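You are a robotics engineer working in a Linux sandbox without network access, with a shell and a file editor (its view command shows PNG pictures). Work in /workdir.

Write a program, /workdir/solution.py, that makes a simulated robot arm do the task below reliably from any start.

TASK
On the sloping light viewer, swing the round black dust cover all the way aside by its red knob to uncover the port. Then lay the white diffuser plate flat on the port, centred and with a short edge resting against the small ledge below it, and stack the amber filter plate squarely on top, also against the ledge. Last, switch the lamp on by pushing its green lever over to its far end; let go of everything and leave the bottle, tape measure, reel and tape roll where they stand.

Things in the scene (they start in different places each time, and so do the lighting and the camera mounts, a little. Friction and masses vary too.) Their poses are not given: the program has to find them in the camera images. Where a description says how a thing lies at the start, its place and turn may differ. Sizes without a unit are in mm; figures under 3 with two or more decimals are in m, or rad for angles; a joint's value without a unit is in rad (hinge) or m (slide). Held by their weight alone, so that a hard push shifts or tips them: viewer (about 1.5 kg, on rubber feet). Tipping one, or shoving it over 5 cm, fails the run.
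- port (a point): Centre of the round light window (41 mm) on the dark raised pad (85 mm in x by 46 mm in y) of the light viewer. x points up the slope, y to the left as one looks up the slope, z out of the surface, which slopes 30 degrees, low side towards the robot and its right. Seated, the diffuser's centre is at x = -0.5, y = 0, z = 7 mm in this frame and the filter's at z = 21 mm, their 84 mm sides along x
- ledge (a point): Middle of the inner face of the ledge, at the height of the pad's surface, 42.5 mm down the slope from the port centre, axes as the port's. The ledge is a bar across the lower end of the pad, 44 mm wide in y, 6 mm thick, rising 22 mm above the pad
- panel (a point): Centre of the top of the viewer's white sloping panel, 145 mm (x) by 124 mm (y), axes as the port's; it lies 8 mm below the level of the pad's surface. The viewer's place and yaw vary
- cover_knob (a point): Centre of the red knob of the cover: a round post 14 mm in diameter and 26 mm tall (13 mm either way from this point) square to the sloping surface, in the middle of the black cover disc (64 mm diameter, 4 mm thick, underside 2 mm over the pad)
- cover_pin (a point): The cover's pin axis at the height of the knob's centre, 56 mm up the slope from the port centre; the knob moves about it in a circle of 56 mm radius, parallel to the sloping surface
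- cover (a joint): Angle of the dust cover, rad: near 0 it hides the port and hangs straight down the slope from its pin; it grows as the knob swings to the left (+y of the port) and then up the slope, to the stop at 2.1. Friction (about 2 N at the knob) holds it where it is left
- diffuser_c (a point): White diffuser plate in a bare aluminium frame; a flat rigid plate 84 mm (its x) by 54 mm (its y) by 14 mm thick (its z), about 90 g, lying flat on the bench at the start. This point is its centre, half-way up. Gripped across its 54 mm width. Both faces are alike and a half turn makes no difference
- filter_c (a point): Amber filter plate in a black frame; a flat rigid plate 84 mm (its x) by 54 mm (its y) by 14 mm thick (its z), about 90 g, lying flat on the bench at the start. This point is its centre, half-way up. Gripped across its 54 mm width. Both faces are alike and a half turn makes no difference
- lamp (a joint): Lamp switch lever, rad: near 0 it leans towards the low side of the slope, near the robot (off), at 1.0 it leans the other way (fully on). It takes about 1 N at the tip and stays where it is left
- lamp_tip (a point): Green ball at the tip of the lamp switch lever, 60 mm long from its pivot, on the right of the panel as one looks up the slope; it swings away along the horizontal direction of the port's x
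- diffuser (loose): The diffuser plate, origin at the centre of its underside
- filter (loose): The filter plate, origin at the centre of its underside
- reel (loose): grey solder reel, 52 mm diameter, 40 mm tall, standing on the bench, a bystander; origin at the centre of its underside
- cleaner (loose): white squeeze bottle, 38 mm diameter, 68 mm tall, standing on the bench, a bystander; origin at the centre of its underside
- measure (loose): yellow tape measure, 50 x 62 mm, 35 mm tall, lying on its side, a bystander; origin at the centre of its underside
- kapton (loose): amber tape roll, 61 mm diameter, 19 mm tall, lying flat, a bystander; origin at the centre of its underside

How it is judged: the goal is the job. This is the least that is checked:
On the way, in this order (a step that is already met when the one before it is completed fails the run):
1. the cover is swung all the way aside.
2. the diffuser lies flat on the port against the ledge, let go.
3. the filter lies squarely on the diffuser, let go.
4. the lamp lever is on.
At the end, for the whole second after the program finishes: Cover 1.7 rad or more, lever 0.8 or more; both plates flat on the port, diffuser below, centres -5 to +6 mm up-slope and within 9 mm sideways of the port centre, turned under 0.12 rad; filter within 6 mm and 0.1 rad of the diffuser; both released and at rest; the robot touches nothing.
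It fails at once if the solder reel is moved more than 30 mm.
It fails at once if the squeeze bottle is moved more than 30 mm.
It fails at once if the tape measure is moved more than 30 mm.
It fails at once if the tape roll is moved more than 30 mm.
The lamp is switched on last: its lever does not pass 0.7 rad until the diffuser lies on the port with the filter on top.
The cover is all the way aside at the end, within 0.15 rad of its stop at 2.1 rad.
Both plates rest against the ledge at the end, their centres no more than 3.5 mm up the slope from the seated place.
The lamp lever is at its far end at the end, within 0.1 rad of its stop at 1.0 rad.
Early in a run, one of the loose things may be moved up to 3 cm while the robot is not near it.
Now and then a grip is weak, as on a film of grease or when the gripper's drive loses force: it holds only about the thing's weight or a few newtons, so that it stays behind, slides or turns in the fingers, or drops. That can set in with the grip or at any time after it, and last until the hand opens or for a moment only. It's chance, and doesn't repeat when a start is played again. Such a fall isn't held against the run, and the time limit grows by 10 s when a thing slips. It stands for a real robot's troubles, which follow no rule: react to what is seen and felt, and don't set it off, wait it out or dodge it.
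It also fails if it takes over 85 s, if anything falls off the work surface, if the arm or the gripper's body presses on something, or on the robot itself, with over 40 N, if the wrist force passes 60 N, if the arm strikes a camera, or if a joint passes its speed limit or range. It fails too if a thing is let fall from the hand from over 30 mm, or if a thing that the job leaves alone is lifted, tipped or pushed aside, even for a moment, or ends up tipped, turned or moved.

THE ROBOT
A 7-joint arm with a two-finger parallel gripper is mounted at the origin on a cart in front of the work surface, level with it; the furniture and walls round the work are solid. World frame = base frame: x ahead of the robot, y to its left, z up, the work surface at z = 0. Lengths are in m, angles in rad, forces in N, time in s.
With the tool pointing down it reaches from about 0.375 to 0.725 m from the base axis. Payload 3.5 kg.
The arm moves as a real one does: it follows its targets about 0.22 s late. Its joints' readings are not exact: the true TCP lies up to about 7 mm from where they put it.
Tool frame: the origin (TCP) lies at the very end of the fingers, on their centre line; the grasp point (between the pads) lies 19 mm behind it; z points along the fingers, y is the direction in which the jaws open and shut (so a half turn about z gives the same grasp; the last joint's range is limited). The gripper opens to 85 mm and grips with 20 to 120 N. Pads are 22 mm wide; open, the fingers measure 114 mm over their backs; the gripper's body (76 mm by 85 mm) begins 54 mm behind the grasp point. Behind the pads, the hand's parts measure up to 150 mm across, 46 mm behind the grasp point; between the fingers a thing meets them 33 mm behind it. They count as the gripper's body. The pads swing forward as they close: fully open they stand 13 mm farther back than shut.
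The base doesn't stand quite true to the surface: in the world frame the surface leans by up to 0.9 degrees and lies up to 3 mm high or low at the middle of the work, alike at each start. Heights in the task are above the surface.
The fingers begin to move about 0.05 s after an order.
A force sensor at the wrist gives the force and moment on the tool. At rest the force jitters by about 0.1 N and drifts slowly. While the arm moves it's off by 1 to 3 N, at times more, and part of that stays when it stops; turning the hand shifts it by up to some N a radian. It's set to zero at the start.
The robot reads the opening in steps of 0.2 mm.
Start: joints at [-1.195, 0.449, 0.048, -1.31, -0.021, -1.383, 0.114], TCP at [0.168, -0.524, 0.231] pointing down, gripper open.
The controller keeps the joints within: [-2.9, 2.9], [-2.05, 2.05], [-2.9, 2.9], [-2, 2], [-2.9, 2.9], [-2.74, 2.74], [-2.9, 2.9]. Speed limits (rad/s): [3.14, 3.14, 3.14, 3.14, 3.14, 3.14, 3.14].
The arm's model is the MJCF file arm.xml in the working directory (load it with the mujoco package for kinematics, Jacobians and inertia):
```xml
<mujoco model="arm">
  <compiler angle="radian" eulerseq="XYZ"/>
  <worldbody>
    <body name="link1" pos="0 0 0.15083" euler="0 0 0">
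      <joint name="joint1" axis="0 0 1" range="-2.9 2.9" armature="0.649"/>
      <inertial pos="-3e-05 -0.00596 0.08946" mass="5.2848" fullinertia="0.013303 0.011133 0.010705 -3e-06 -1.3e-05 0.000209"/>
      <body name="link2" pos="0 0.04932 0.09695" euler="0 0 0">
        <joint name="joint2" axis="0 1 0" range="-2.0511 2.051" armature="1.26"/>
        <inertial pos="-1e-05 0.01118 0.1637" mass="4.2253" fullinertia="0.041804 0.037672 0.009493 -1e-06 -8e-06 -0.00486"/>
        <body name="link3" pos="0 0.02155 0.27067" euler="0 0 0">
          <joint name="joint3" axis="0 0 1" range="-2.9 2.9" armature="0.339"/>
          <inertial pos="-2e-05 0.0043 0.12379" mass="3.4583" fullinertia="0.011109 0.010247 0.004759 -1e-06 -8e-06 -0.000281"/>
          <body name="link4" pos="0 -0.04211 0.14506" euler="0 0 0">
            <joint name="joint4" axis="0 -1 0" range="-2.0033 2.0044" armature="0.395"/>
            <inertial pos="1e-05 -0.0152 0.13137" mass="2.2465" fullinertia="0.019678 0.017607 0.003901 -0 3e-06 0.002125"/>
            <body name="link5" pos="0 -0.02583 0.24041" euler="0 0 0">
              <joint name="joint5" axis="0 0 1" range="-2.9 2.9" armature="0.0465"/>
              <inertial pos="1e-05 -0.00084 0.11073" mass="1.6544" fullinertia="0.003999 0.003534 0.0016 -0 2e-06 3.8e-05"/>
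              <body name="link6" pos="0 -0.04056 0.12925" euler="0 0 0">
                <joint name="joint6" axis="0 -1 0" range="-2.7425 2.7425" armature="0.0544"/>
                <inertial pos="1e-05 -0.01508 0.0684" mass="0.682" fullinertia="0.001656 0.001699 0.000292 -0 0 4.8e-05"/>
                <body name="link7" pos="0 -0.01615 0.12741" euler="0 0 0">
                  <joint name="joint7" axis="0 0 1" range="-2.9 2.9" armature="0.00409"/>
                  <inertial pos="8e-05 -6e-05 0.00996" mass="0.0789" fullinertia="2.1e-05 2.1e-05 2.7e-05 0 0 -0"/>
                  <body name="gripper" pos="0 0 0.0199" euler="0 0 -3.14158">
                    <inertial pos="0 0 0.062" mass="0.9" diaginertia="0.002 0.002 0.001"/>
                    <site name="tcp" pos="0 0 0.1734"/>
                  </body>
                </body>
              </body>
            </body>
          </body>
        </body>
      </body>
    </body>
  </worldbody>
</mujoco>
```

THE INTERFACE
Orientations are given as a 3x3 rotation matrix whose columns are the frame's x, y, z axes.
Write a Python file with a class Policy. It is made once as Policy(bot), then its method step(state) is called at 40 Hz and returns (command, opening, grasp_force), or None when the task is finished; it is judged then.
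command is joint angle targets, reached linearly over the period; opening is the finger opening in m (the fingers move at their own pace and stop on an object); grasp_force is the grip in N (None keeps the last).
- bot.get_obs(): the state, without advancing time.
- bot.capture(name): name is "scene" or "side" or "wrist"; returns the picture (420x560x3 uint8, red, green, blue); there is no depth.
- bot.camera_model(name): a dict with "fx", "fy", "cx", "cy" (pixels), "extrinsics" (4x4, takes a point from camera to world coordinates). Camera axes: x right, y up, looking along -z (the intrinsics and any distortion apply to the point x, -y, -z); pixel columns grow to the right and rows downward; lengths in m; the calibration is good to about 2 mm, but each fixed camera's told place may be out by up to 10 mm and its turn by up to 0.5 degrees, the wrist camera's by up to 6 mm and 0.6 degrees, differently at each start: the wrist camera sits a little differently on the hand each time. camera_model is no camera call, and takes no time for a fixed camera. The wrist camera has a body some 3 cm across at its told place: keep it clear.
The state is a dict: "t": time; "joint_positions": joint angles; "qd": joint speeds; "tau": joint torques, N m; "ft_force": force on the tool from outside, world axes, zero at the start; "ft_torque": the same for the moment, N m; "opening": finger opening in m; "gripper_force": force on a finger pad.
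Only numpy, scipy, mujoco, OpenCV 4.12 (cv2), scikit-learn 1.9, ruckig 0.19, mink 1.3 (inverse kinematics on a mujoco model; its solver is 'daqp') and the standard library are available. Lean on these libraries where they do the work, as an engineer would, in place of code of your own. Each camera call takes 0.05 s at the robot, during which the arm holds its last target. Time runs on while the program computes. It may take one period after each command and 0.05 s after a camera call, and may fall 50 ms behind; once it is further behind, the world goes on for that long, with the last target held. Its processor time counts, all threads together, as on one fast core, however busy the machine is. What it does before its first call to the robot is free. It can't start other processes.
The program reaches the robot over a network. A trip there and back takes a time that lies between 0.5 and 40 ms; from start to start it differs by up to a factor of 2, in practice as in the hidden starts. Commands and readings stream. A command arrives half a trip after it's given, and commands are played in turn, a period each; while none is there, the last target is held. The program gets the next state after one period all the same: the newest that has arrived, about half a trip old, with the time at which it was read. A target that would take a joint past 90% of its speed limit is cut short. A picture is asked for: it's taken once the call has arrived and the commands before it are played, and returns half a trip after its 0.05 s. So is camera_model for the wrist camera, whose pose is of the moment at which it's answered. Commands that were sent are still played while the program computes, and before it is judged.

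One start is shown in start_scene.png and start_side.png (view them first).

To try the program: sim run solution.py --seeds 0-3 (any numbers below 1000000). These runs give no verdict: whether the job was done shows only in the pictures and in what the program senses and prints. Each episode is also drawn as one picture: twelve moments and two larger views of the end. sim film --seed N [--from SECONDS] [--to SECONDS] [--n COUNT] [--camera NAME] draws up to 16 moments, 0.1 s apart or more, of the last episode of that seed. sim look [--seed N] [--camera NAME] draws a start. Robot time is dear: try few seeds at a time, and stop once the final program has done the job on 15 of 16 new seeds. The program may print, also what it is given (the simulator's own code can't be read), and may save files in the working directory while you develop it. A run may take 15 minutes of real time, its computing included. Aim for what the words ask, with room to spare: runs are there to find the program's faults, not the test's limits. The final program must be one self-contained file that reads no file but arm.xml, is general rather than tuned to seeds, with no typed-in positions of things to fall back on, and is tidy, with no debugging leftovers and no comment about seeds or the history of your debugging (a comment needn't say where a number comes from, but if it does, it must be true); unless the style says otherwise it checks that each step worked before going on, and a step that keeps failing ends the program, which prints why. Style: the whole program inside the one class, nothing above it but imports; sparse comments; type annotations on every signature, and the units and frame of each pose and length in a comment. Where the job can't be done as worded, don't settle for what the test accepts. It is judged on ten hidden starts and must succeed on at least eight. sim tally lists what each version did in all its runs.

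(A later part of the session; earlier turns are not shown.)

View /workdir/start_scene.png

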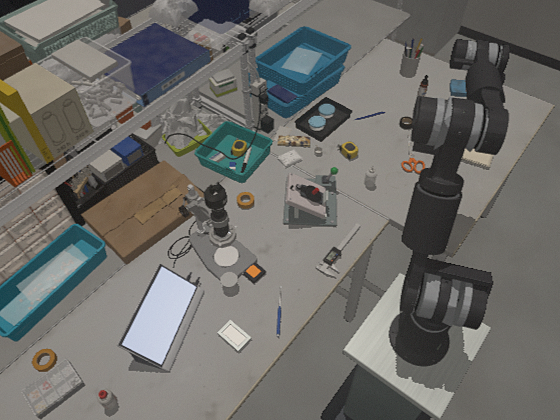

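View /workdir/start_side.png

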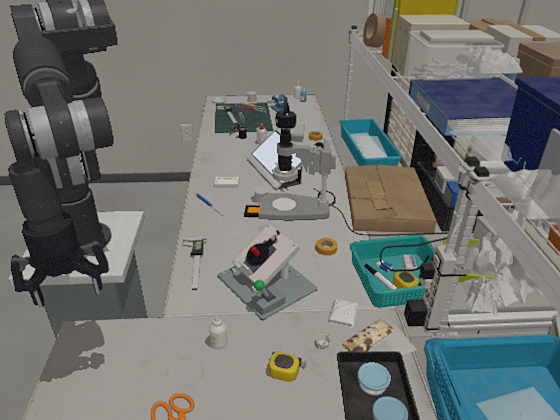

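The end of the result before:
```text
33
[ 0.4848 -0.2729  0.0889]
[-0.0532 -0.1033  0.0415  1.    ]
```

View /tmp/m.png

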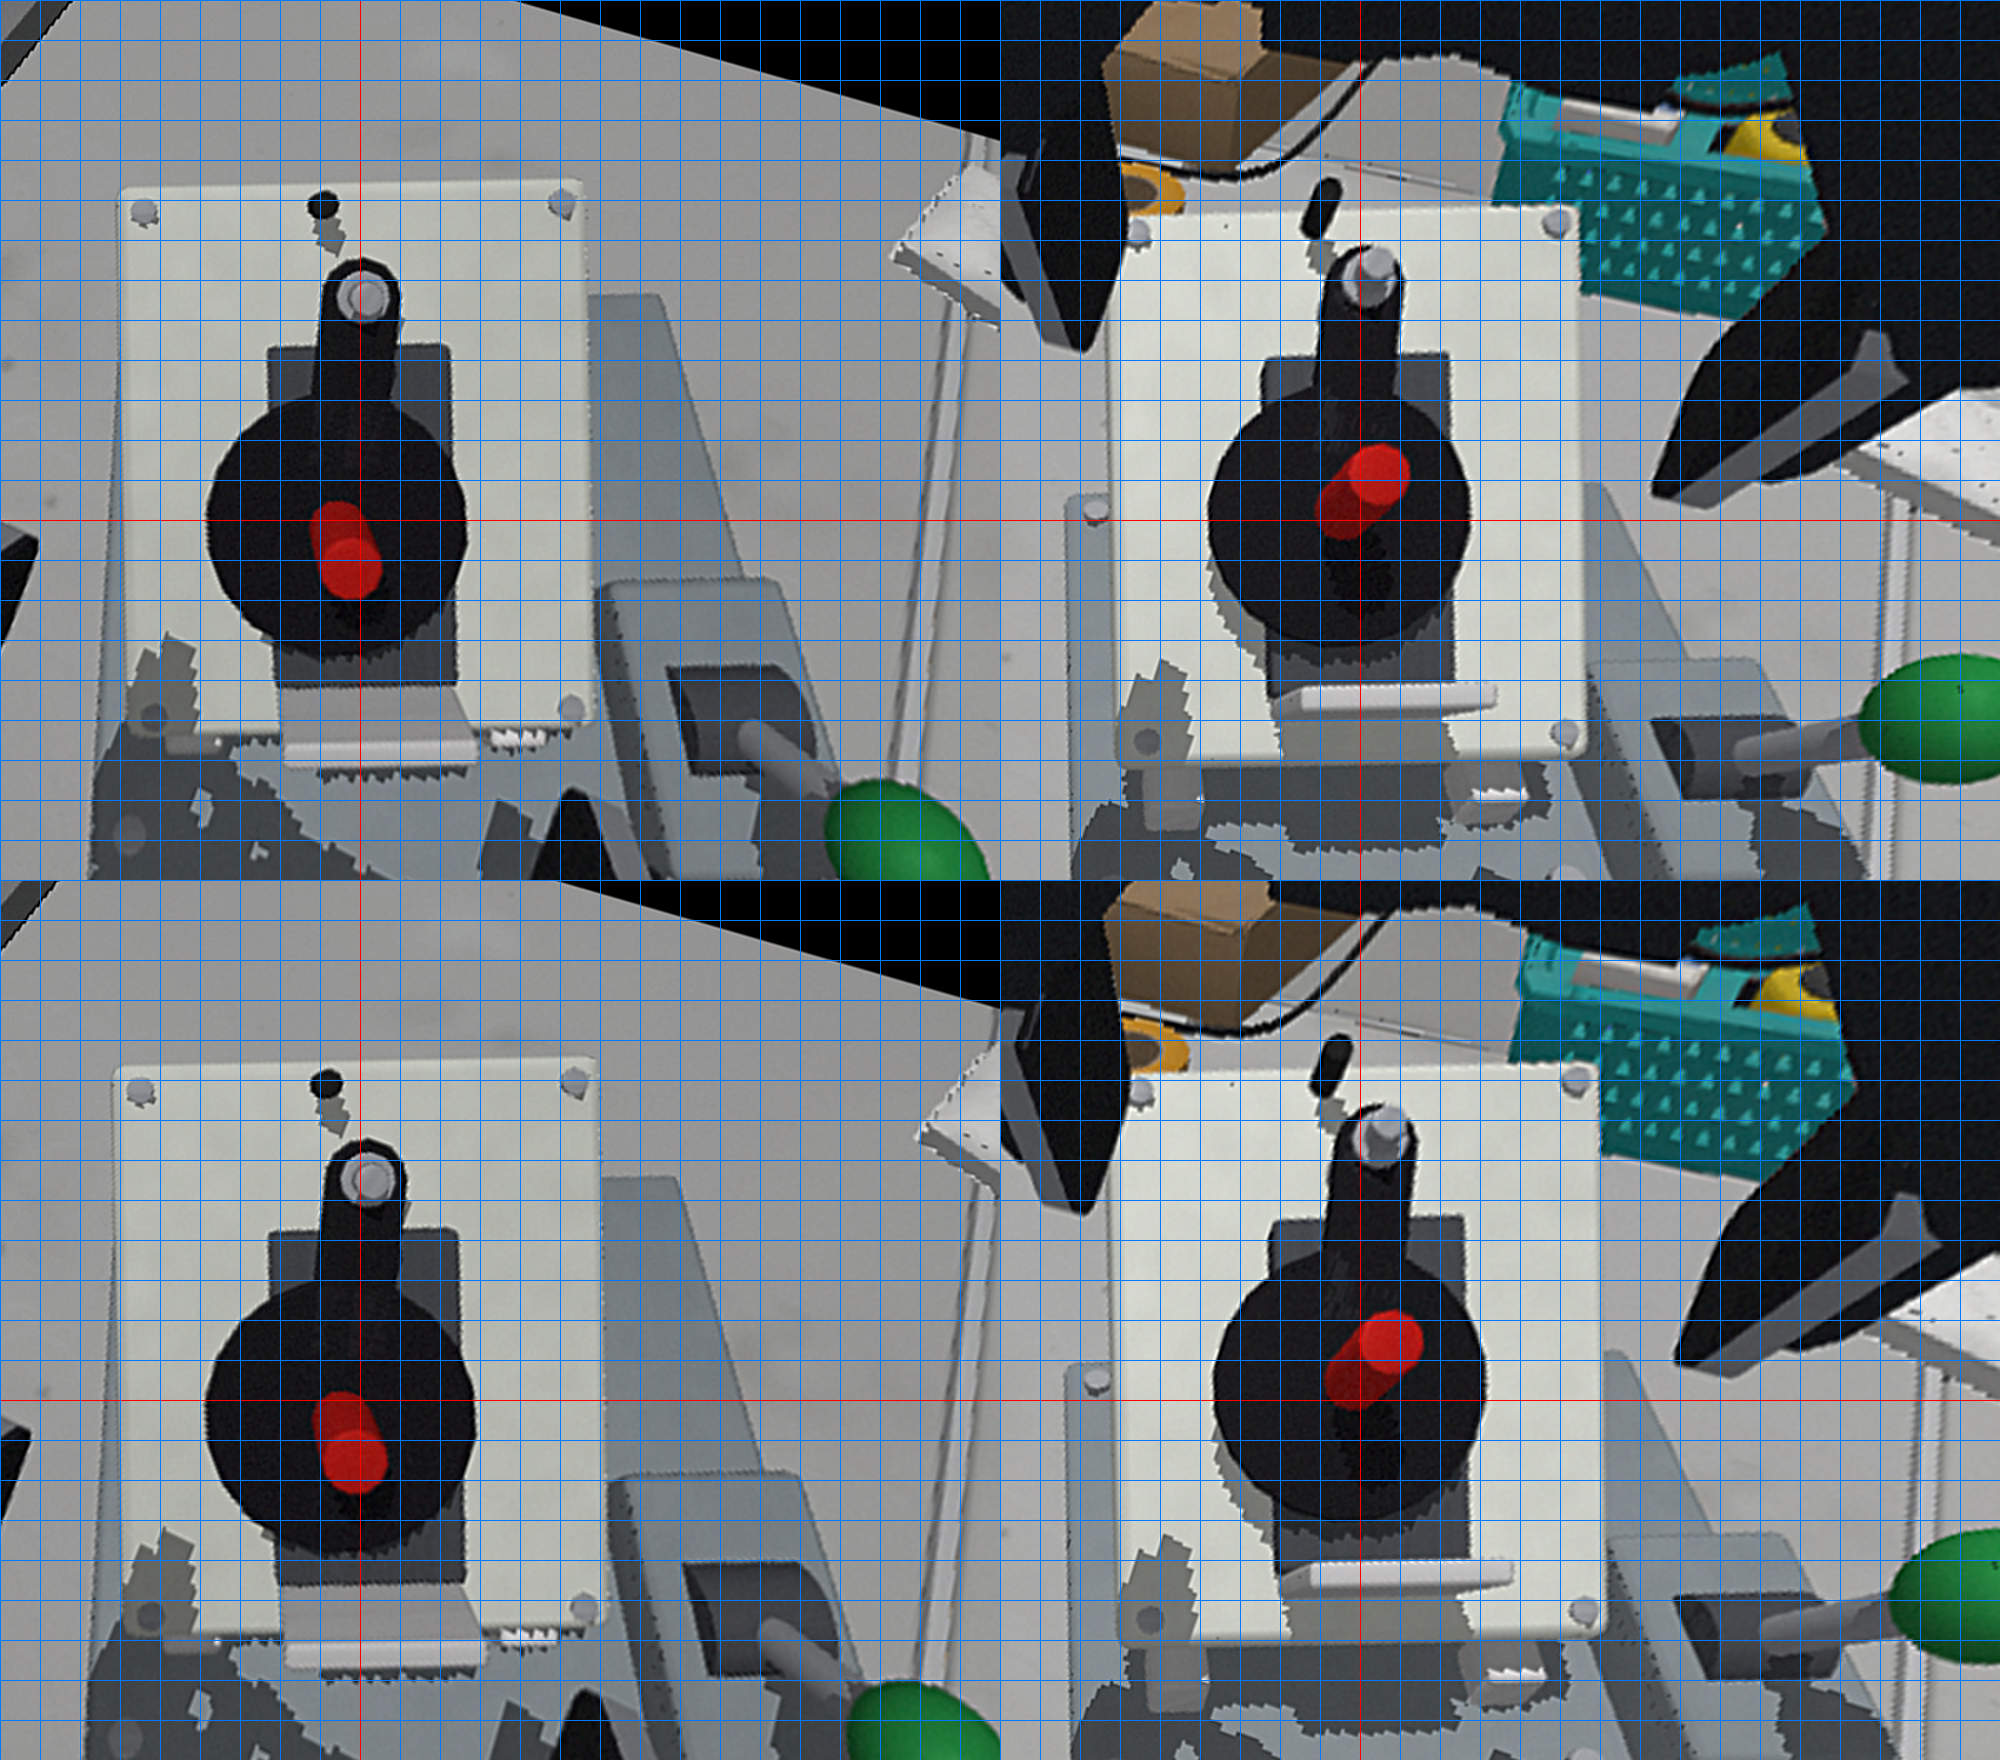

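```bash
cd /workdir; cat > solution.py <<'E'
from collections.abc import Callable, Generator, Iterator, Sequence
from typing import Any, NamedTuple

import cv2
import mink
import mujoco
import numpy as np
import ruckig
from scipy.interpolate import BSpline
from scipy.optimize import least_squares
from scipy.spatial.transform import Rotation


class Policy:
    """Uncovers the viewer's port, stacks both plates on it and switches the lamp on.

    Units are m, rad, N and s. A pose is a 4x4 matrix, in the world frame unless said otherwise.
    The port and tool frames are the task's; a plate's frame is at the centre of its top face.
    The job is a generator that yields once per control period.
    """

    class Failure(Exception):
        """A step cannot be done; the program ends."""

    class Slip(Exception):
        """The plate has left the fingers."""

    class Shot(NamedTuple):
        rgb: np.ndarray
        free: np.ndarray  # 1 where the hand does not hide the scene
        lens: np.ndarray  # 3x3, camera frame to homogeneous pixels
        eye: np.ndarray  # camera pose, world, m
        tool: np.ndarray  # tool pose, world, m

    PERIOD = 0.025
    SLOPE = np.pi / 6
    PLATE = np.array([0.084, 0.054, 0.014])  # size, plate frame, m
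    WINDOW = np.array([0.064, 0.034])  # size of a plate's pane, plate frame, m
    KNOB_HEIGHT, BALL_HEIGHT = 0.096, 0.089  # centres above the bench, m
    KNOB_RADIUS, BALL_RADIUS = 0.007, 0.013  # m
    COVER_ARM, LEVER_ARM = 0.056, 0.060  # m
    COVER_STOP, LEVER_STOP = 2.1, 1.0  # rad
    LEVER_PIVOT = np.array([-0.040, -0.102, -0.0435])  # port frame turned level, m

    # ---- geometry ----

    @staticmethod
    def _shift(x: float, y: float, z: float) -> np.ndarray:
        """Translation by x, y, z (m) in the frame it is appended to."""
        pose = np.eye(4)
        pose[:3, 3] = x, y, z
        return pose

    @staticmethod
    def _turn(x: float = 0.0, y: float = 0.0, z: float = 0.0) -> np.ndarray:
        """Rotation by the vector x, y, z (rad) in the frame it is appended to."""
        pose = np.eye(4)
        pose[:3, :3] = cv2.Rodrigues(np.array([x, y, z], float))[0]
        return pose

    @staticmethod
    def _apply(pose: np.ndarray, points: np.ndarray) -> np.ndarray:
        """Points (m) taken from the pose's own frame to its parent frame."""
        return points @ pose[:3, :3].T + pose[:3, 3]

    @staticmethod
    def _yaw(pose: np.ndarray) -> float:
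        return float(np.arctan2(pose[1, 0], pose[0, 0]))

    @staticmethod
    def _setback(opening: float) -> float:
        """How far (m) the fingertips stand behind the TCP at this opening (m)."""
        return 0.0569 - float(np.sqrt(0.05715**2 - (opening / 2 - 0.0057) ** 2))

    # ---- vision ----

    def _shoot(self, name: str) -> Shot:
        rgb = self.bot.capture(name)
        state = self.bot.get_obs()
        tool = self._fk(state["joint_positions"])
        model = self.cameras[name]
        lens = np.array([[model["fx"], 0, -model["cx"]], [0, -model["fy"], -model["cy"]], [0, 0, -1]])
        eye = tool @ self.mount if name == "wrist" else model["extrinsics"]
        shot = self.Shot(rgb, np.ones(rgb.shape[:2], np.uint8), lens, eye, tool)
        if name == "wrist":
            half, back = state["opening"] / 2, self._setback(state["opening"])
            tips = np.array([[0.011, -half, -back], [0.011, half, -back]])  # tool frame, m
            (left, top), (right, _) = self._project(shot, self._apply(tool, tips)).astype(int)
            shot.free[top - 4:] = 0
            shot.free[:top + 88, left + 7:right - 6] = 1
        return shot

    def _project(self, shot: Shot, points: np.ndarray) -> np.ndarray:
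        """Pixels of world points (m)."""
        pixels = (points - shot.eye[:3, 3]) @ shot.eye[:3, :3] @ shot.lens.T
        return pixels[..., :2] / pixels[..., 2:]

    def _homography(self, shot: Shot, plane: np.ndarray) -> np.ndarray:
        """Takes x, y (m) on the z = 0 plane of a world pose to pixels."""
        return shot.lens @ (np.linalg.inv(shot.eye) @ plane)[:3, [0, 1, 3]]

    @staticmethod
    def _sample(image: np.ndarray, pixels: np.ndarray) -> np.ndarray:
        grid = pixels.astype(np.float32).reshape(len(pixels), -1, 2)
        values = cv2.remap(image, grid, None, cv2.INTER_LINEAR)
        return values.reshape(pixels.shape[:-1] + image.shape[2:])

    def _blobs(self, shot: Shot, colour: str, plane: np.ndarray) -> list[np.ndarray]:
        """World points (m) where sights of knob-red or ball-green patches meet the plane."""
        r, g, b = cv2.split(shot.rgb.astype(np.float32))
        mask = r > 2.3 * np.maximum(g, b) + 10 if colour == "red" else g > 1.4 * np.maximum(r, b) + 6
        _, _, stats, centres = cv2.connectedComponentsWithStats(mask.astype(np.uint8))
        to_plane = np.linalg.inv(self._homography(shot, plane))
        found = []
        for pixels, centre in zip(stats[1:, cv2.CC_STAT_AREA], centres[1:]):
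            x, y, w = to_plane @ np.append(centre, 1.0)
            point = self._apply(plane, np.array([x / w, y / w, 0.0]))
            if 7e-5 < pixels / (w * shot.lens[0, 0]) ** 2 < 1.2e-3:  # apparent area, m^2
                found.append(point)
        return found

    @staticmethod
    def _edge(start: Sequence[float], end: Sequence[float], sign: int) -> np.ndarray:
        """Rows of point, tangent (m, part's frame) and sign along a straight edge.

        Seen from the camera the part lies to the left; it is darker (-1), lighter (1) or either (0).
        """
        span = np.subtract(end, start)
        count = max(int(np.linalg.norm(span) / 0.002), 3)
        points = start + np.outer((np.arange(count) + 0.5) / count, span)
        return np.c_[points, np.tile(np.append(span / np.linalg.norm(span), sign), (count, 1))]

    def _outline(self, size: Sequence[float], top: float, bottom: float, eye: np.ndarray, sign: int) -> np.ndarray:
        """Edges of the silhouette of a box about the z axis, seen from eye (m, box's frame)."""
        corners = np.array([[1, -1], [1, 1], [-1, 1], [-1, -1]]) * np.asarray(size[:2]) / 2
        edges = []
        for a, b in zip(corners, np.roll(corners, -1, axis=0)):
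            middle = (a + b) / 2
            z = bottom if (eye[:2] - middle) @ middle > 0 else top
            edges.append(self._edge([*(a + 0.05 * (b - a)), z], [*(b + 0.05 * (a - b)), z], sign))
        return np.vstack(edges)

    def _fit(self, shot: Shot, guess: np.ndarray, edges: np.ndarray, doubt: Sequence[float],
             reach: int) -> tuple[np.ndarray, float]:
        """Fits a part's edges to the picture, starting within reach pixels of the guessed world pose.

        doubt weighs shifts (m) and turns (rad) in the part's frame. Returns the world pose and the
        share of the edges that were found there.
        """
        grey = cv2.GaussianBlur(shot.rgb.astype(np.float32).mean(axis=2), (0, 0), 0.6)
        points, tangents, signs = edges[:, :3], edges[:, 3:6], edges[:, 6:]

        def moved(x: np.ndarray) -> np.ndarray:
            step = x * doubt
            return guess @ self._shift(*step[:3]) @ self._turn(*step[3:])

        def contrast(inside: np.ndarray, outside: np.ndarray) -> np.ndarray:
            ratio = (inside - outside) / (np.minimum(inside, outside) + 10)
            return np.where(signs == 0, np.abs(ratio), signs * ratio)

        def misses(x: np.ndarray, rows: np.ndarray, targets: np.ndarray, normals: np.ndarray) -> np.ndarray:
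            gaps = self._project(shot, self._apply(moved(x), points[rows])) - targets[rows]
            return np.concatenate([(gaps * normals[rows]).sum(axis=1), x])

        x = np.zeros(6)
        for span in (5.0, 3.0, 2.0, 1.5):  # pixels
            pixels = self._project(shot, self._apply(moved(x), points))
            along = self._project(shot, self._apply(moved(x), points + 1e-4 * tangents)) - pixels
            along /= np.linalg.norm(along, axis=1, keepdims=True)
            out = along[:, ::-1] * [-1, 1]
            if span == 5.0 and reach:
                shifts = np.mgrid[-reach:reach + 1, -reach:reach + 1].reshape(2, -1).T
                spots = pixels[:, None] + shifts
                votes = contrast(*(self._sample(grey, spots + k * out[:, None]) for k in (-1.5, 1.5)))
                pixels += shifts[(np.tanh(votes) * self._sample(shot.free, spots)).sum(axis=0).argmax()]
            steps = np.arange(-span - 1, span + 1.1, 0.25)
            spots = pixels[:, None] + steps[:, None] * out[:, None]
            profile = np.mean([self._sample(grey, spots + k * along[:, None]) for k in (-1.5, 0, 1.5)], axis=0)
            strength = contrast(profile[:, :-8], profile[:, 8:])
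            steps = steps[4:-4]
            best = (strength * np.exp(-0.5 * (steps / span) ** 2)).argmax(axis=1)
            nearby = np.abs(steps - steps[best, None]) <= 1.0
            best = (np.abs(profile[:, 2:-6] - profile[:, 6:-2]) * nearby).argmax(axis=1)
            targets = pixels + steps[best, None] * out
            visible = self._sample(shot.free, pixels) > 0
            rows = visible & (strength[np.arange(len(best)), best] > np.where(signs[:, 0], 0.1, 0.025))
            rows &= np.abs(steps[best]) < span
            if rows.sum() < 12:
                return guess, 0.0
            fit = least_squares(misses, x, loss="cauchy", f_scale=span / 3, max_nfev=8, args=(rows, targets, out))
            x = fit.x
        return moved(x), float((np.abs(fit.fun[:-6]) < 1.0).sum() / max(visible.sum(), 0.7 * len(edges)))

    def _calibrate(self, shot: Shot) -> float:
        """Corrects the wrist camera's mount by the open fingers' outline; returns the fit's support."""
        x, y, z = 0.011, 0.0426, -0.013  # corner of a pad's tip, tool frame, m
        chain = np.array([[x, y + 0.0065, z], [x, y, z], [-x, y, z], [-x, y, z - 0.022]])
        edges = []
        for corners in (chain, chain[::-1] * [1, -1, 1]):
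            edges += [self._edge(a, b, -1) for a, b in zip(corners, corners[1:])]
        # The mount's turn is about the camera, so the fit is made in the camera's frame.
        edges = np.vstack(edges)
        to_camera = np.linalg.inv(self.mount)
        edges[:, :3] = self._apply(to_camera, edges[:, :3])
        edges[:, 3:6] = edges[:, 3:6] @ to_camera[:3, :3].T
        doubt = [0.005, 0.005, 0.005, 1e-4, 1e-4, 0.004]
        seen, support = self._fit(shot._replace(free=np.ones_like(shot.free)), shot.eye, edges, doubt, 24)
        self.mount = self.mount @ np.linalg.inv(seen) @ shot.eye
        return support

    def _guess_port(self, shot: Shot) -> np.ndarray | None:
        """Rough world pose of the port from the knob and the lever's ball, both as at the start."""
        spacing, bearing = 0.121, -2.085  # knob to ball, port frame turned level, m and rad
        pairs = [(abs(np.linalg.norm(ball - knob) - spacing), knob, ball)
                 for knob in self._blobs(shot, "red", self._shift(0, 0, self.KNOB_HEIGHT))
                 for ball in self._blobs(shot, "green", self._shift(0, 0, self.BALL_HEIGHT))]
        miss, knob, ball = min(pairs, key=lambda pair: pair[0], default=(np.inf, None, None))
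        if miss > 0.02:
            return None
        yaw = np.arctan2(*(ball - knob)[1::-1]) - bearing
        return self._shift(*knob) @ self._turn(z=yaw) @ self._turn(y=-self.SLOPE) @ self._shift(0, -0.003, -0.019)

    def _fit_port(self, shot: Shot, guess: np.ndarray, cover: float) -> tuple[np.ndarray, float]:
        """World pose of the port from the pad and the panel, less what the cover (rad) hides."""
        eye = self._apply(np.linalg.inv(guess), shot.eye[:3, 3])
        pad = self._outline((0.085, 0.046), 0.0, -0.008, eye, -1)
        at_ledge = pad[:, 0] < -0.042
        pad[at_ledge, 2] = 0.0 if eye[0] > -0.0425 else 0.022
        centre = np.array([0.0125, 0.0, 0.0])  # of the panel, port frame, m
        panel = self._outline((0.145, 0.124), -0.009, -0.009, eye - centre, 0)[::2]
        panel[:, :3] += centre
        edges = np.vstack([pad, panel[panel[:, 0] > -0.05]])
        # Where each line of sight crosses the cover's plane, in the cover's frame.
        crossing = edges[:, :3] + (eye - edges[:, :3]) * (0.004 - edges[:, 2:3]) / (eye[2] - edges[:, 2:3])
        x, y, _ = self._apply(np.linalg.inv(self._knob(np.eye(4), cover)), crossing).T
        hidden = (np.hypot(x, y) < 0.036) | (np.hypot(x - x.clip(0, self.COVER_ARM), y) < 0.014)
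        return self._fit(shot, guess, edges[~hidden], [0.005, 0.005, 0.004, 0.001, 0.001, 0.03], 12)

    def _knob(self, port: np.ndarray, angle: float) -> np.ndarray:
        """Pose (m, in the port pose's parent frame) of the knob's centre; it moves along its y."""
        return port @ self._shift(self.COVER_ARM, 0, 0.019) @ self._turn(z=-angle) @ self._shift(-self.COVER_ARM, 0, 0)

    def _cover_angle(self, shot: Shot, port: np.ndarray) -> float | None:
        pin = port @ self._shift(self.COVER_ARM, 0, 0.020)
        for point in self._blobs(shot, "red", pin):
            x, y, _ = self._apply(np.linalg.inv(pin), point)
            if abs(np.hypot(x, y) - self.COVER_ARM) < 0.006:
                return float(np.arctan2(y, -x))
        return None

    def _fit_plate(self, shot: Shot, name: str, guess: np.ndarray, doubt: Sequence[float]) -> tuple[np.ndarray, float]:
        """World pose of a plate near the guessed one, and the fit's support."""
        eye = self._apply(np.linalg.inv(guess), shot.eye[:3, 3])
        if name == "filter":
            rim = self._outline(self.PLATE, 0.0, -self.PLATE[2], eye, -1)
        else:
            rim = self._outline(self.PLATE, 0.0, 0.0, eye, 0)
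        pane = self._outline(self.WINDOW, -0.001, 0.0, eye, int(name == "filter"))
        return self._fit(shot, guess, np.vstack([rim, pane]), doubt, 0)

    def _search(self, shot: Shot, name: str, plane: np.ndarray, radius: float, cell: float) -> list[tuple[float, np.ndarray]]:
        """Likeliest world poses, best first, of a plate whose top face lies in the plane.

        It is sought within radius (m) of the plane's origin, on a grid of this cell size (m).
        """
        r, g, b = cv2.split(shot.rgb.astype(np.float32) + 10)
        colour = np.clip((r - b) / (r + b) / 0.4, 0, 1)
        layers = cv2.merge([np.log(r + g + b), colour, shot.free.astype(np.float32)])
        half = int((radius + 0.05) / cell)
        grid = np.array([[cell, 0, -half * cell], [0, cell, -half * cell], [0, 0, 1]])
        offsets = np.arange(-int(0.05 / cell), int(0.05 / cell) + 1) * cell
        inside = np.hypot(*np.mgrid[-half:half + 1, -half:half + 1]) * cell < radius
        run = int(0.005 / cell) * 2 + 1

        def kernel(size: float, filled: bool) -> np.ndarray:
            beyond = (np.abs(offsets) - size / 2) / cell
            weights = np.clip(-beyond if filled else 1.5 - np.abs(beyond), 0, 1)
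            return (weights / weights.sum()).astype(np.float32)

        found = []
        for yaw in np.arange(0, np.pi, np.pi / 36):
            frame = plane @ self._turn(z=yaw)
            light, amber, free = cv2.split(cv2.warpPerspective(
                layers, self._homography(shot, frame) @ grid, inside.shape, flags=cv2.INTER_LINEAR | cv2.WARP_INVERSE_MAP))
            slopes = cv2.Sobel(light, -1, 1, 0, scale=0.25), cv2.Sobel(light, -1, 0, 1, scale=0.25)
            score = np.zeros_like(light)
            for axis, box in enumerate(((1, run), (run, 1))):
                straight = np.abs(cv2.blur(slopes[axis], box)) - np.abs(cv2.blur(slopes[1 - axis], box))
                straight = np.maximum(straight, 0)
                straight *= free / (straight + 0.04)
                for size in (self.PLATE, self.WINDOW):
                    across = cv2.sepFilter2D(straight, -1, kernel(size[0], axis == 1), kernel(size[1], axis == 0))
                    score += np.sqrt(np.maximum(across, 0)) / 4
            amber = cv2.sepFilter2D(amber, -1, kernel(self.WINDOW[0], True), kernel(self.WINDOW[1], True))
            score *= inside * np.clip(2 * amber if name == "filter" else 2 - 3 * amber, 0, 1)
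            for _ in range(3):
                _, peak, _, (i, j) = cv2.minMaxLoc(score)
                found.append((peak, frame @ self._shift((i - half) * cell, (j - half) * cell, 0)))
                cv2.circle(score, (i, j), int(0.008 / cell), 0, -1)
        distinct = []
        for peak, pose in sorted(found, key=lambda item: -item[0]):
            if all(np.linalg.norm(pose[:3, 3] - other[:3, 3]) > 0.006 for _, other in distinct):
                distinct.append((peak, pose))
        return distinct[:4]

    def _fk(self, q: np.ndarray) -> np.ndarray:
        """World pose (m) of the tool."""
        self.arm.update(q)
        return self.arm.get_transform_frame_to_world("tcp", "site").as_matrix()
E
cat > dev/off.py <<'E'
import sys;sys.path[:0]=['/workdir','/workdir/dev']
import pickle,glob,time,cv2,numpy as np,mink,mujoco
from solution import Policy
np.set_printoptions(precision=4,suppress=True,linewidth=170)
class Bot:
    def capture(s,n):return s.im
    def get_obs(s):return s.st
class Off(Policy):
    def __init__(s):
        s.bot=Bot();s.arm=mink.Configuration(mujoco.MjModel.from_xml_path('/workdir/arm.xml'));s.cameras={}
    def load(s,d):
        s.bot.im=d['im'];s.bot.st=d['st'];s.cameras[d['name']]=d['cam'];return s._shoot(d['name'])
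    def _fit(s,shot,guess,edges,doubt,reach):
        r=super()._fit(shot,guess,edges,doubt,reach);s.last=(shot,r[0],edges,guess);return r
    def draw(s,k=3,w=260,txt=''):
        shot,T,e,g=s.last;uv=s._project(shot,s._apply(T,e[:,:3]));c=uv.mean(0).astype(int);o=np.clip(c-w//2,0,[560-w,420-w])
        im=cv2.resize(shot.rgb[o[1]:o[1]+w,o[0]:o[0]+w,::-1],None,fx=k,fy=k,interpolation=cv2.INTER_CUBIC)
        for p in (uv-o+.5)*k-.5: cv2.circle(im,tuple((p*16).astype(int)),16,(255,0,255),-1,shift=4)
        cv2.putText(im,txt,(5,18),0,.6,(0,0,255),2)
        return im
def sheet(ims,n=4,f='/tmp/m.png'):
    ims=list(ims)
    while len(ims)%n:ims.append(0*ims[0])
    cv2.imwrite(f,np.vstack([np.hstack(ims[i:i+n]) for i in range(0,len(ims),n)]))
def xyz(T):
    from scipy.spatial.transform import Rotation as R
    return np.r_[T[:3,3]*1e3,R.from_matrix(T[:3,:3]).as_euler('ZYX')].round(3)
E
cat > /tmp/t.py <<'E'
import sys;sys.path[:0]=['/workdir/dev']
from off import *
from scipy.spatial.transform import Rotation as R
P=Off();sh=pickle.load(open(glob.glob('data/sv_*')[0],'rb'))[0]
M0=np.linalg.inv(P._fk(sh[2]['st']['joint_positions']))@sh[2]['cam']['extrinsics'];ims=[];D=[]
for f in sorted(glob.glob('data/w_*')):
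    P.mount=M0;s=P._calibrate(P.load(dict(sh[2],im=cv2.imread(f)[...,::-1].copy())));D.append(np.r_[(P.mount-M0)[:3,3]*1e3,s])
    if len(ims)<3:ims.append(P.draw(2.5))
D=np.array(D);print(D.T.round(1),D.mean(0),D.std(0))
for i in (3,9,2):
  P.mount=M0;print(P._calibrate(P.load(sh[i])),(P.mount-M0)[:3,3],R.from_matrix(P.mount[:3,:3]@M0[:3,:3].T).as_rotvec())
for i in range(0,13):
    if i==2:continue
    s=P.load(sh[i]);g=P._guess_port(s)
    if g is None:print(i,None);continue
    if i<2:print(xyz(g));continue
    t=time.time();T,sup=P._fit_port(s,g,.05);t=time.time()-t;a=P._cover_angle(s,T);print(i,xyz(g),xyz(T),round(sup,2),a,round(t,3))
    if i in(3,4,8):ims.append(P.draw(2.5))
for i,n,c in((0,'filter',(.5,0)),(0,'diffuser',(.5,0)),(13,'filter',(.46,.1)),(14,'filter',(.46,.1)),(14,'diffuser',(.44,.3)),(13,'diffuser',(.44,.3))):
    s=P.load(sh[i]);t=time.time();r=P._search(s,n,P._shift(*c,.014),.45 if i==0 else .09,.0025 if i==0 else .0015);print(n,time.time()-t,[(round(a,2),xyz(b)[[0,1,3]]) for a,b in r])
    if i:
        T,sup=P._fit_plate(s,n,r[0][1],[.005,.005,.004,.001,.001,.05]);print(xyz(T),sup);ims.append(P.draw(5,130))
sheet(ims[:9],3)
E
python /tmp/t.py
```

View /tmp/m.png

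```text
[[-0.5  3.8  1.9  8.2 -4.8  2.4  4.4 -0.5 -2.8 10.4  3.2 -3.4  6.4 -5.6  3.3  3.4 -0.7  1.4  2.6 -2.4  0.8  3.2  0.5 -1.   7.   2.8 -3.8 -2.4 -5.2 -2.8]
 [-1.6  1.5 -2.2  1.7  3.2  2.5 -0.3 -5.   1.   1.3 -1.4 -6.1 -4.5 -1.7  0.9 -2.4 -3.6 -0.  -2.7 -3.9  2.7  2.4  1.  -3.   6.2 -1.2 -0.8 -0.7  2.1 -3.4]
 [ 4.2 -6.3  0.  -4.7 -0.2  2.5  3.4 -0.2 -0.4 -5.3 -0.6  2.5 -6.4  1.   2.7 -2.  -0.8 -1.9  3.5  1.8 -2.5 -5.1  2.1 -1.2 -4.4  0.2  2.1 -1.9 -0.2  2.4]
 [ 0.9  0.5  0.9  0.5  0.8  0.8  0.8  0.8  0.8  0.5  0.8  0.8  0.6  0.8  0.9  0.9  0.8  0.9  0.8  0.8  0.8  0.5  0.8  0.6  0.5  0.8  0.8  0.9  0.8  0.8]] [ 0.9927 -0.6077 -0.5272  0.752 ] [3.9813 2.7688 2.9874 0.135 ]
0.86 [ 0.0034 -0.003   0.003 ] [-0.0023 -0.      0.0084]
0.82 [ 0.0034 -0.0031  0.003 ] [-0.0022 -0.      0.0078]
0.8 [ 0.003  -0.003   0.0035] [-0.0024 -0.      0.0087]
[ 481.897 -141.604   79.546    0.506   -0.524   -0.   ]
[ 490.271 -141.695   79.546    0.511   -0.524    0.   ]
3 [ 492.688 -146.949   79.546    0.522   -0.524   -0.   ] [ 496.691 -150.557   75.731    0.511   -0.523    0.006] 0.96 0.13453136111579253 0.041
4 [ 492.609 -146.798   79.546    0.522   -0.524    0.   ] [ 496.552 -150.282   75.652    0.511   -0.523    0.006] 0.94 0.132514311508302 0.045
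5 [ 493.389 -146.328   79.546    0.522   -0.524    0.   ] [ 498.495 -149.482   75.594    0.514   -0.524    0.004] 0.86 0.1469713197728318 0.051
6 [ 495.256 -146.474   79.546    0.515   -0.524   -0.   ] [ 499.98  -149.867   74.75     0.516   -0.559   -0.001] 0.94 0.1491729583984505 0.038
7 [ 495.489 -148.033   79.546    0.518   -0.524   -0.   ] [ 497.596 -152.17    77.781    0.513   -0.524    0.003] 0.96 0.1358690089982312 0.032
8 [ 495.245 -147.219   79.546    0.517   -0.524    0.   ] [ 497.511 -151.334   77.457    0.518   -0.533   -0.001] 0.95 0.13509120256319446 0.037
9 [ 494.395 -147.835   79.546    0.52    -0.524    0.   ] [ 498.739 -151.53    75.528    0.517   -0.524    0.001] 0.97 0.1517919132109266 0.037
10 [ 494.201 -146.802   79.546    0.519   -0.524    0.   ] [ 497.664 -150.61    74.783    0.527   -0.524   -0.004] 0.8 0.16452511916718482 0.034
11 [ 493.417 -146.888   79.546    0.518   -0.524    0.   ] [ 495.79  -150.752   74.766    0.506   -0.51     0.006] 0.89 0.1437178115631549 0.052
12 [ 493.026 -147.907   79.546    0.517   -0.524    0.   ] [ 495.851 -152.349   75.237    0.505   -0.508    0.006] 0.98 0.1343075711577128 0.054
filter 0.715057373046875 [(0.92, array([468.681, 116.54 ,   2.531])), (0.83, array([463.971, 122.89 ,   2.531])), (0.8, array([475.03 , 121.25 ,   2.531])), (0.76, array([465.372, 111.275,   2.269]))]
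diffuser 0.740720272064209 [(0.8, array([406.2  , 316.013,   0.175])), (0.76, array([745.377, 207.174,   1.658])), (0.75, array([398.38 , 317.172,   0.175])), (0.74, array([738.991, 207.46 ,   1.484]))]
filter 0.2365248203277588 [(0.94, array([484.332, 108.599,   2.531])), (0.78, array([479.17 , 101.226,   2.531])), (0.78, array([493.794, 103.805,   2.531])), (0.72, array([487.429, 113.961,   2.793]))]
[486.628 109.065  12.192   2.558   0.     -0.   ] 0.9519230769230769
filter 0.20545554161071777 [(0.37, array([480.278, 113.269,   2.531])), (0.36, array([473.459, 104.372,   2.443])), (0.35, array([480.511, 121.267,   2.793])), (0.35, array([468.615, 120.568,   0.436]))]
[479.237 114.585  13.389   2.537   0.      0.   ] 0.11675824175824176
diffuser 0.19913244247436523 [(0.85, array([429.663, 324.071,   0.175])), (0.73, array([420.8  , 322.508,   0.175])), (0.71, array([428.1  , 332.934,   0.175])), (0.67, array([439.196, 326.184,   0.262]))]
[430.873 324.303   9.461   0.192  -0.     -0.   ] 0.9567307692307693
diffuser 0.2343766689300537 [(0.76, array([428.707, 320.856,   0.175])), (0.75, array([430.53 , 310.515,   0.175])), (0.66, array([419.844, 319.293,   0.175])), (0.64, array([420.568, 308.769,   0.262]))]
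[429.003 323.912  10.241   0.194   0.      0.   ] 0.9578313253012049
```

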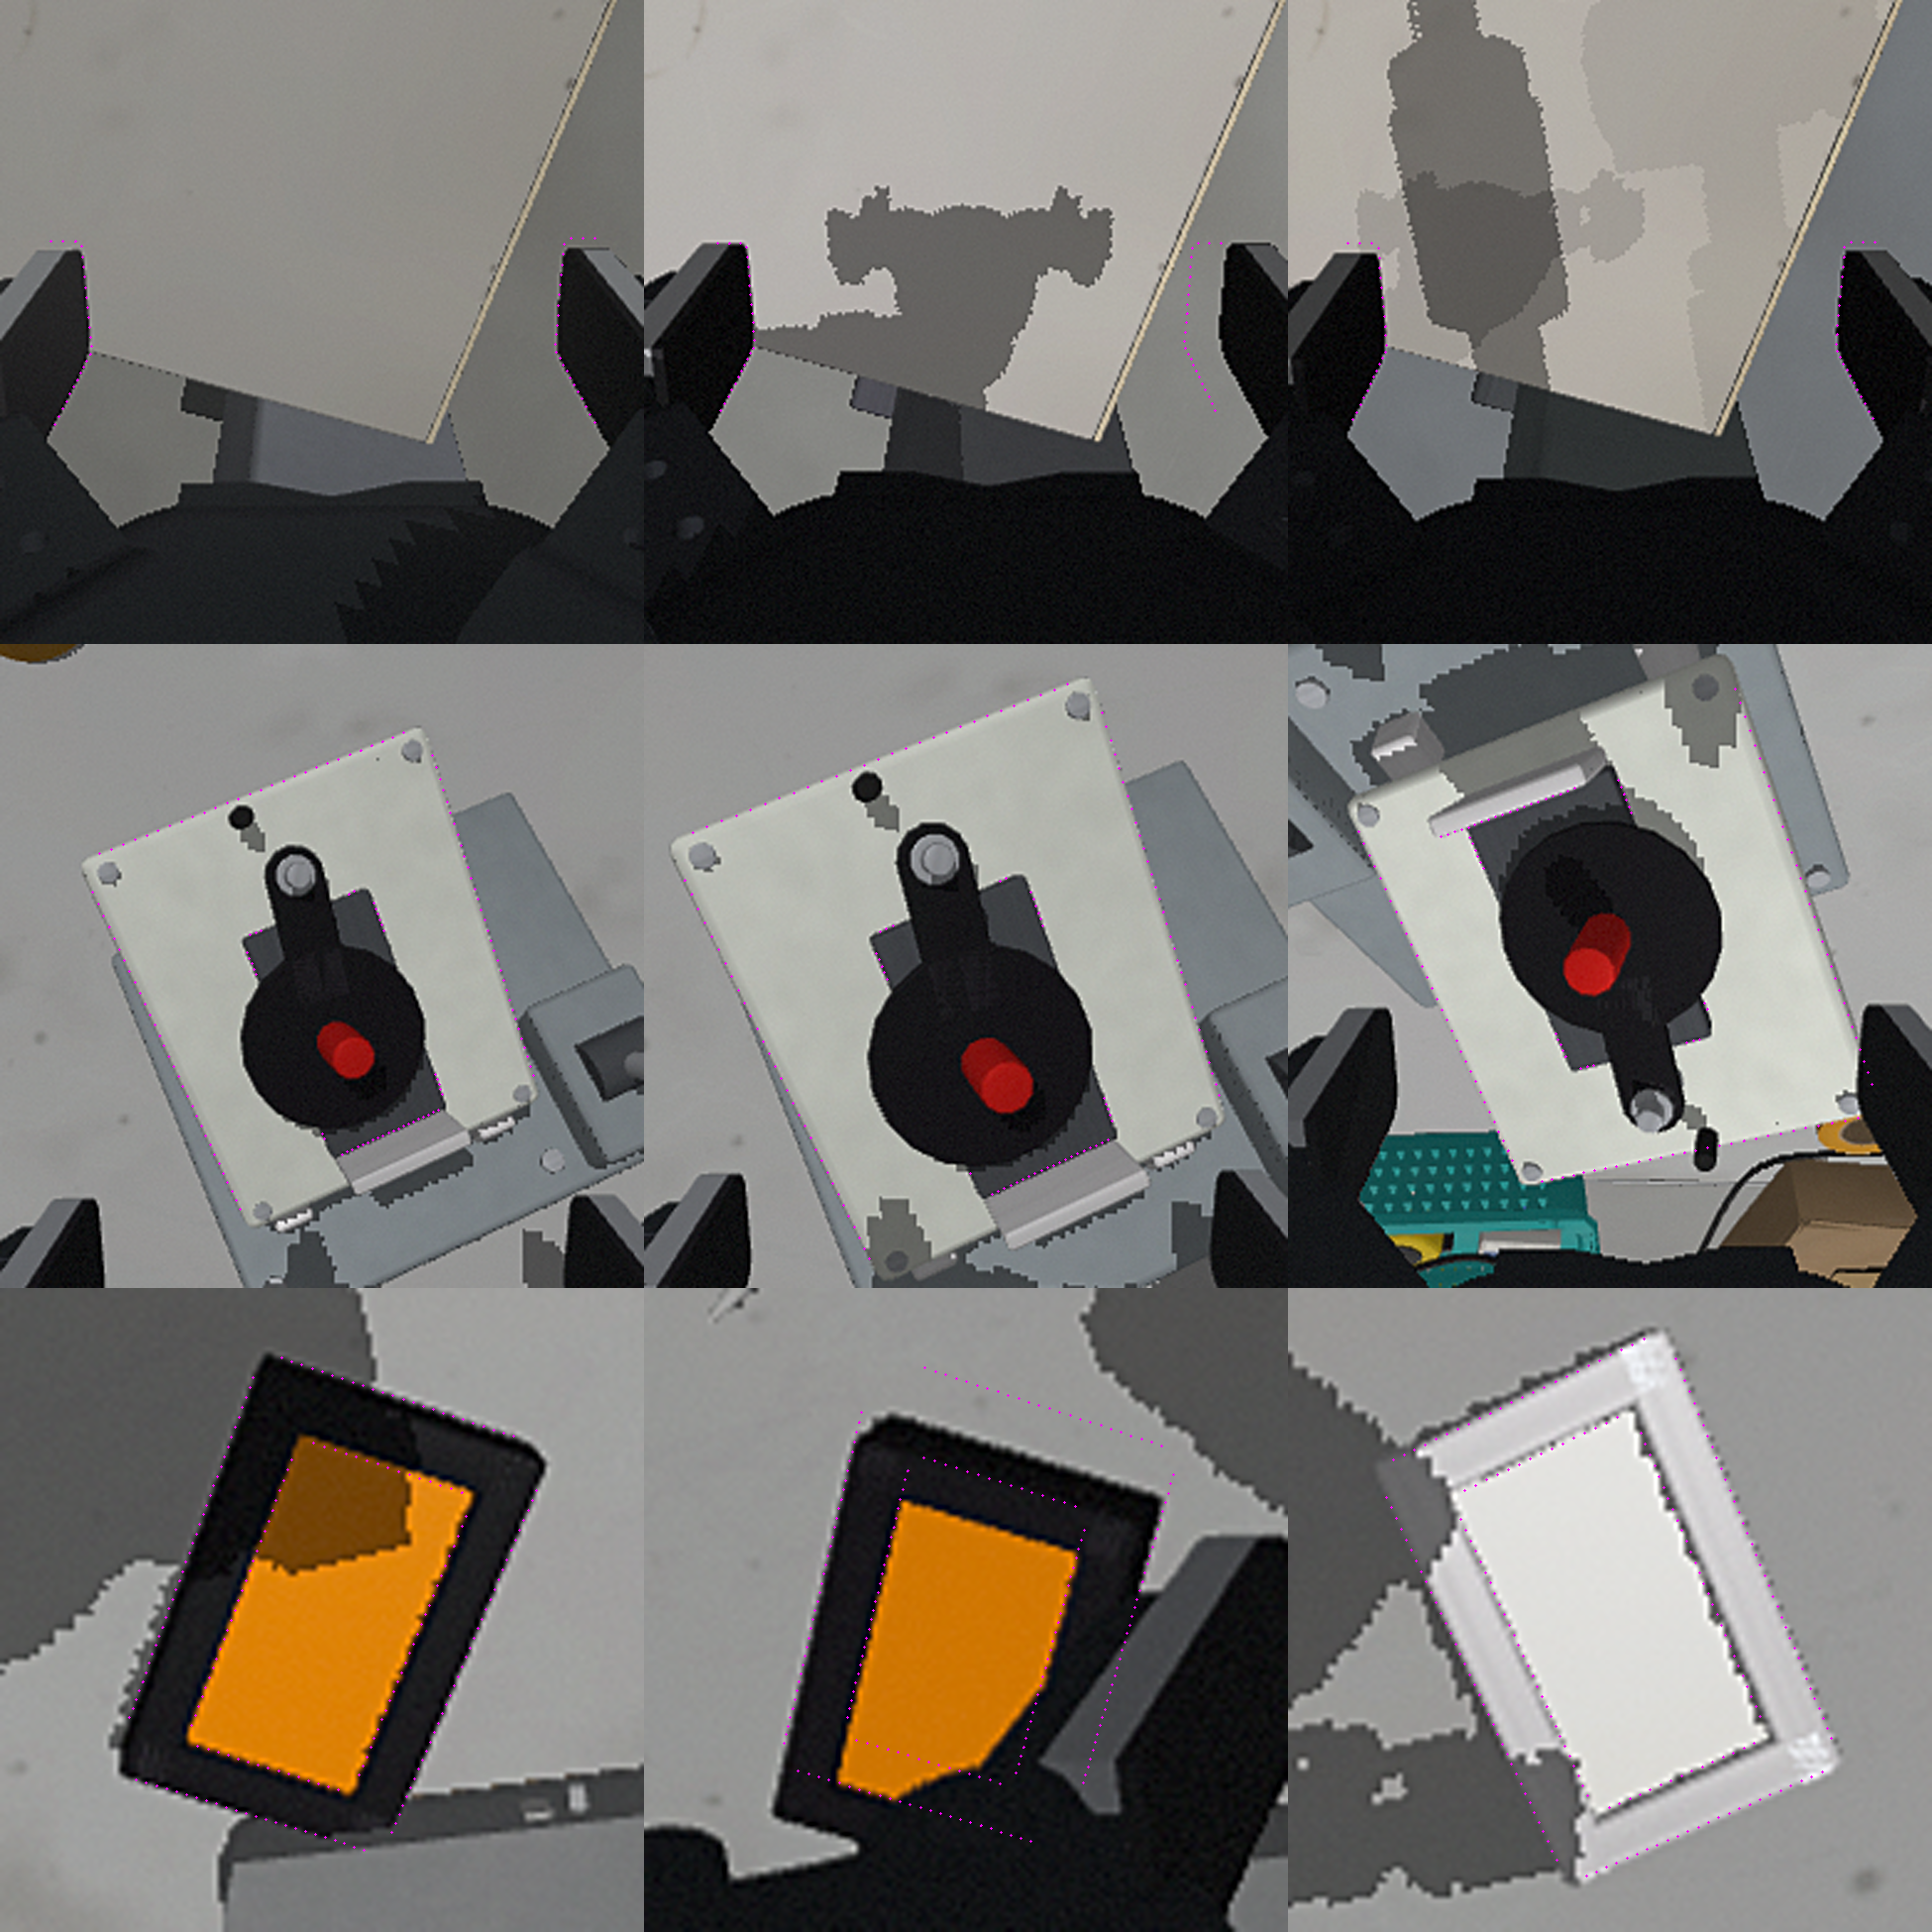

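```bash
cd /workdir; cat > /tmp/t2.py <<'E'
import sys;sys.path[:0]=['/workdir/dev']
from off import *
import solution
from scipy.optimize import least_squares as LS
P=Off();sh=pickle.load(open(glob.glob('data/sv_*')[0],'rb'))[0]
M0=np.linalg.inv(P._fk(sh[2]['st']['joint_positions']))@sh[2]['cam']['extrinsics']
P.mount=M0;P._calibrate(P.load(sh[3]))
def spy(f,x,**k): spy.a=k['args'];return LS(f,x,**k)
solution.least_squares=spy
V=[]
for i in range(3,13):
    s=P.load(sh[i]);T,sup=P._fit_port(s,P._guess_port(s),.13);rows,tg,nr=spy.a
    r,g,b=cv2.split(s.rgb.astype('f4'));n,l,st,c=cv2.connectedComponentsWithStats((r>2.3*np.maximum(g,b)+10).astype('u1'));u=P._project(s,P._knob(T,.14)[:3,3]);k=min([c[j] for j in range(1,n) if st[j,4]>150],key=lambda c:np.linalg.norm(c-u))
    n,l,st,c=cv2.connectedComponentsWithStats((g>1.4*np.maximum(r,b)+6).astype('u1'));u=P._project(s,np.array([.4848,-.2729,.0889]));bl=min([c[j] for j in range(1,n) if st[j,4]>150],key=lambda c:np.linalg.norm(c-u))
    V.append((s,P.last[2][rows],tg[rows],nr[rows],k,bl))
    if i==3:T0=T
names='mx my mz rx ry rz px py pz a b c f k1 padbias panelbias kx ky kz bx by bz cx cy'.split()
def res(x,sig):
    x=x*sig;M=M0.copy();M[:3,3]+=x[:3];M[:3,:3]=P._turn(*x[3:6])[:3,:3]@M[:3,:3];T=T0@P._shift(*x[6:9])@P._turn(*x[9:12]);R=[]
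    for s,e,tg,nr,k,bl in V:
        p=e[:,:3].copy();o=np.cross(e[:,3:6],[0,0,1]);p+=o*np.where(e[:,6:]==0,x[15],x[14])
        p=np.vstack([p,np.array([0.0005,.0075,.0195])+x[16:19],np.array([-.055,-.102,.0425])+x[19:22]])
        uv=P._project(s._replace(eye=s.tool@M),P._apply(T,p));c=-s.lens[:2,2];d=uv-c;uv=c+x[22:24]+d*(1+x[12]+x[13]*(d**2).sum(1,keepdims=True)/313**2)
        R+=[((uv[:-2]-tg)*nr).sum(1),3*(uv[-2]-k),3*(uv[-1]-bl)]
    return np.concatenate(R+[x/sig])
for f,k1,c in((1e-7,1e-7,1e-7),(.02,.05,1e-7),(.02,.05,5)):
    sig=np.array([.004]*3+[.006]*3+[.01]*3+[.02]*3+[f,k1,.002,.002]+[.01]*6+[c,c])
    S=LS(res,np.zeros(24),args=(sig,),loss='soft_l1');sd=np.sqrt(np.diag(np.linalg.inv(S.jac.T@S.jac)))*sig*.5
    print(S.cost,np.median(abs(S.fun)),{n:(round(float(a*1e3),1),round(float(b*1e3),1)) for n,a,b in zip(names,S.x*sig,sd)})
E
python /tmp/t2.py
```

```text
138.58585959882274 0.25317645336487415 {'mx': (3.3, 0.2), 'my': (-6.4, 0.2), 'mz': (4.2, 0.2), 'rx': (-8.8, 0.6), 'ry': (-0.8, 0.5), 'rz': (-26.4, 1.8), 'px': (0.7, 0.0), 'py': (0.1, 0.0), 'pz': (2.3, 0.1), 'a': (-8.7, 1.2), 'b': (-1.9, 0.8), 'c': (33.5, 1.8), 'f': (-0.0, 0.0), 'k1': (-0.0, 0.0), 'padbias': (-0.2, 0.0), 'panelbias': (-1.1, 0.1), 'kx': (0.0, 0.1), 'ky': (-0.1, 0.1), 'kz': (1.9, 0.2), 'bx': (0.9, 0.1), 'by': (2.5, 0.2), 'bz': (1.5, 0.2), 'cx': (0.0, 0.0), 'cy': (0.0, 0.0)}
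137.94405072515286 0.25476982175262847 {'mx': (3.6, 0.2), 'my': (-6.4, 0.2), 'mz': (3.1, 0.6), 'rx': (-8.8, 0.6), 'ry': (-1.0, 0.6), 'rz': (-27.3, 1.8), 'px': (0.7, 0.0), 'py': (0.2, 0.0), 'pz': (2.3, 0.1), 'a': (-8.5, 1.2), 'b': (-1.5, 0.8), 'c': (34.2, 1.8), 'f': (3.9, 2.4), 'k1': (9.4, 4.9), 'padbias': (-0.2, 0.0), 'panelbias': (-1.1, 0.1), 'kx': (0.0, 0.1), 'ky': (-0.1, 0.1), 'kz': (1.9, 0.2), 'bx': (1.0, 0.1), 'by': (2.6, 0.2), 'bz': (1.4, 0.2), 'cx': (0.0, 0.0), 'cy': (0.0, 0.0)}
137.90680537949407 0.254475741179611 {'mx': (3.6, 0.2), 'my': (-6.5, 0.2), 'mz': (3.0, 0.6), 'rx': (-8.5, 0.9), 'ry': (-1.3, 1.1), 'rz': (-27.2, 1.8), 'px': (0.7, 0.0), 'py': (0.2, 0.0), 'pz': (2.3, 0.1), 'a': (-8.5, 1.2), 'b': (-1.6, 0.9), 'c': (34.2, 1.8), 'f': (4.2, 2.5), 'k1': (9.4, 5.0), 'padbias': (-0.2, 0.0), 'panelbias': (-1.1, 0.1), 'kx': (0.0, 0.1), 'ky': (-0.1, 0.1), 'kz': (1.9, 0.2), 'bx': (1.0, 0.1), 'by': (2.6, 0.2), 'bz': (1.4, 0.2), 'cx': (-113.0, 267.7), 'cy': (121.5, 373.1)}
```

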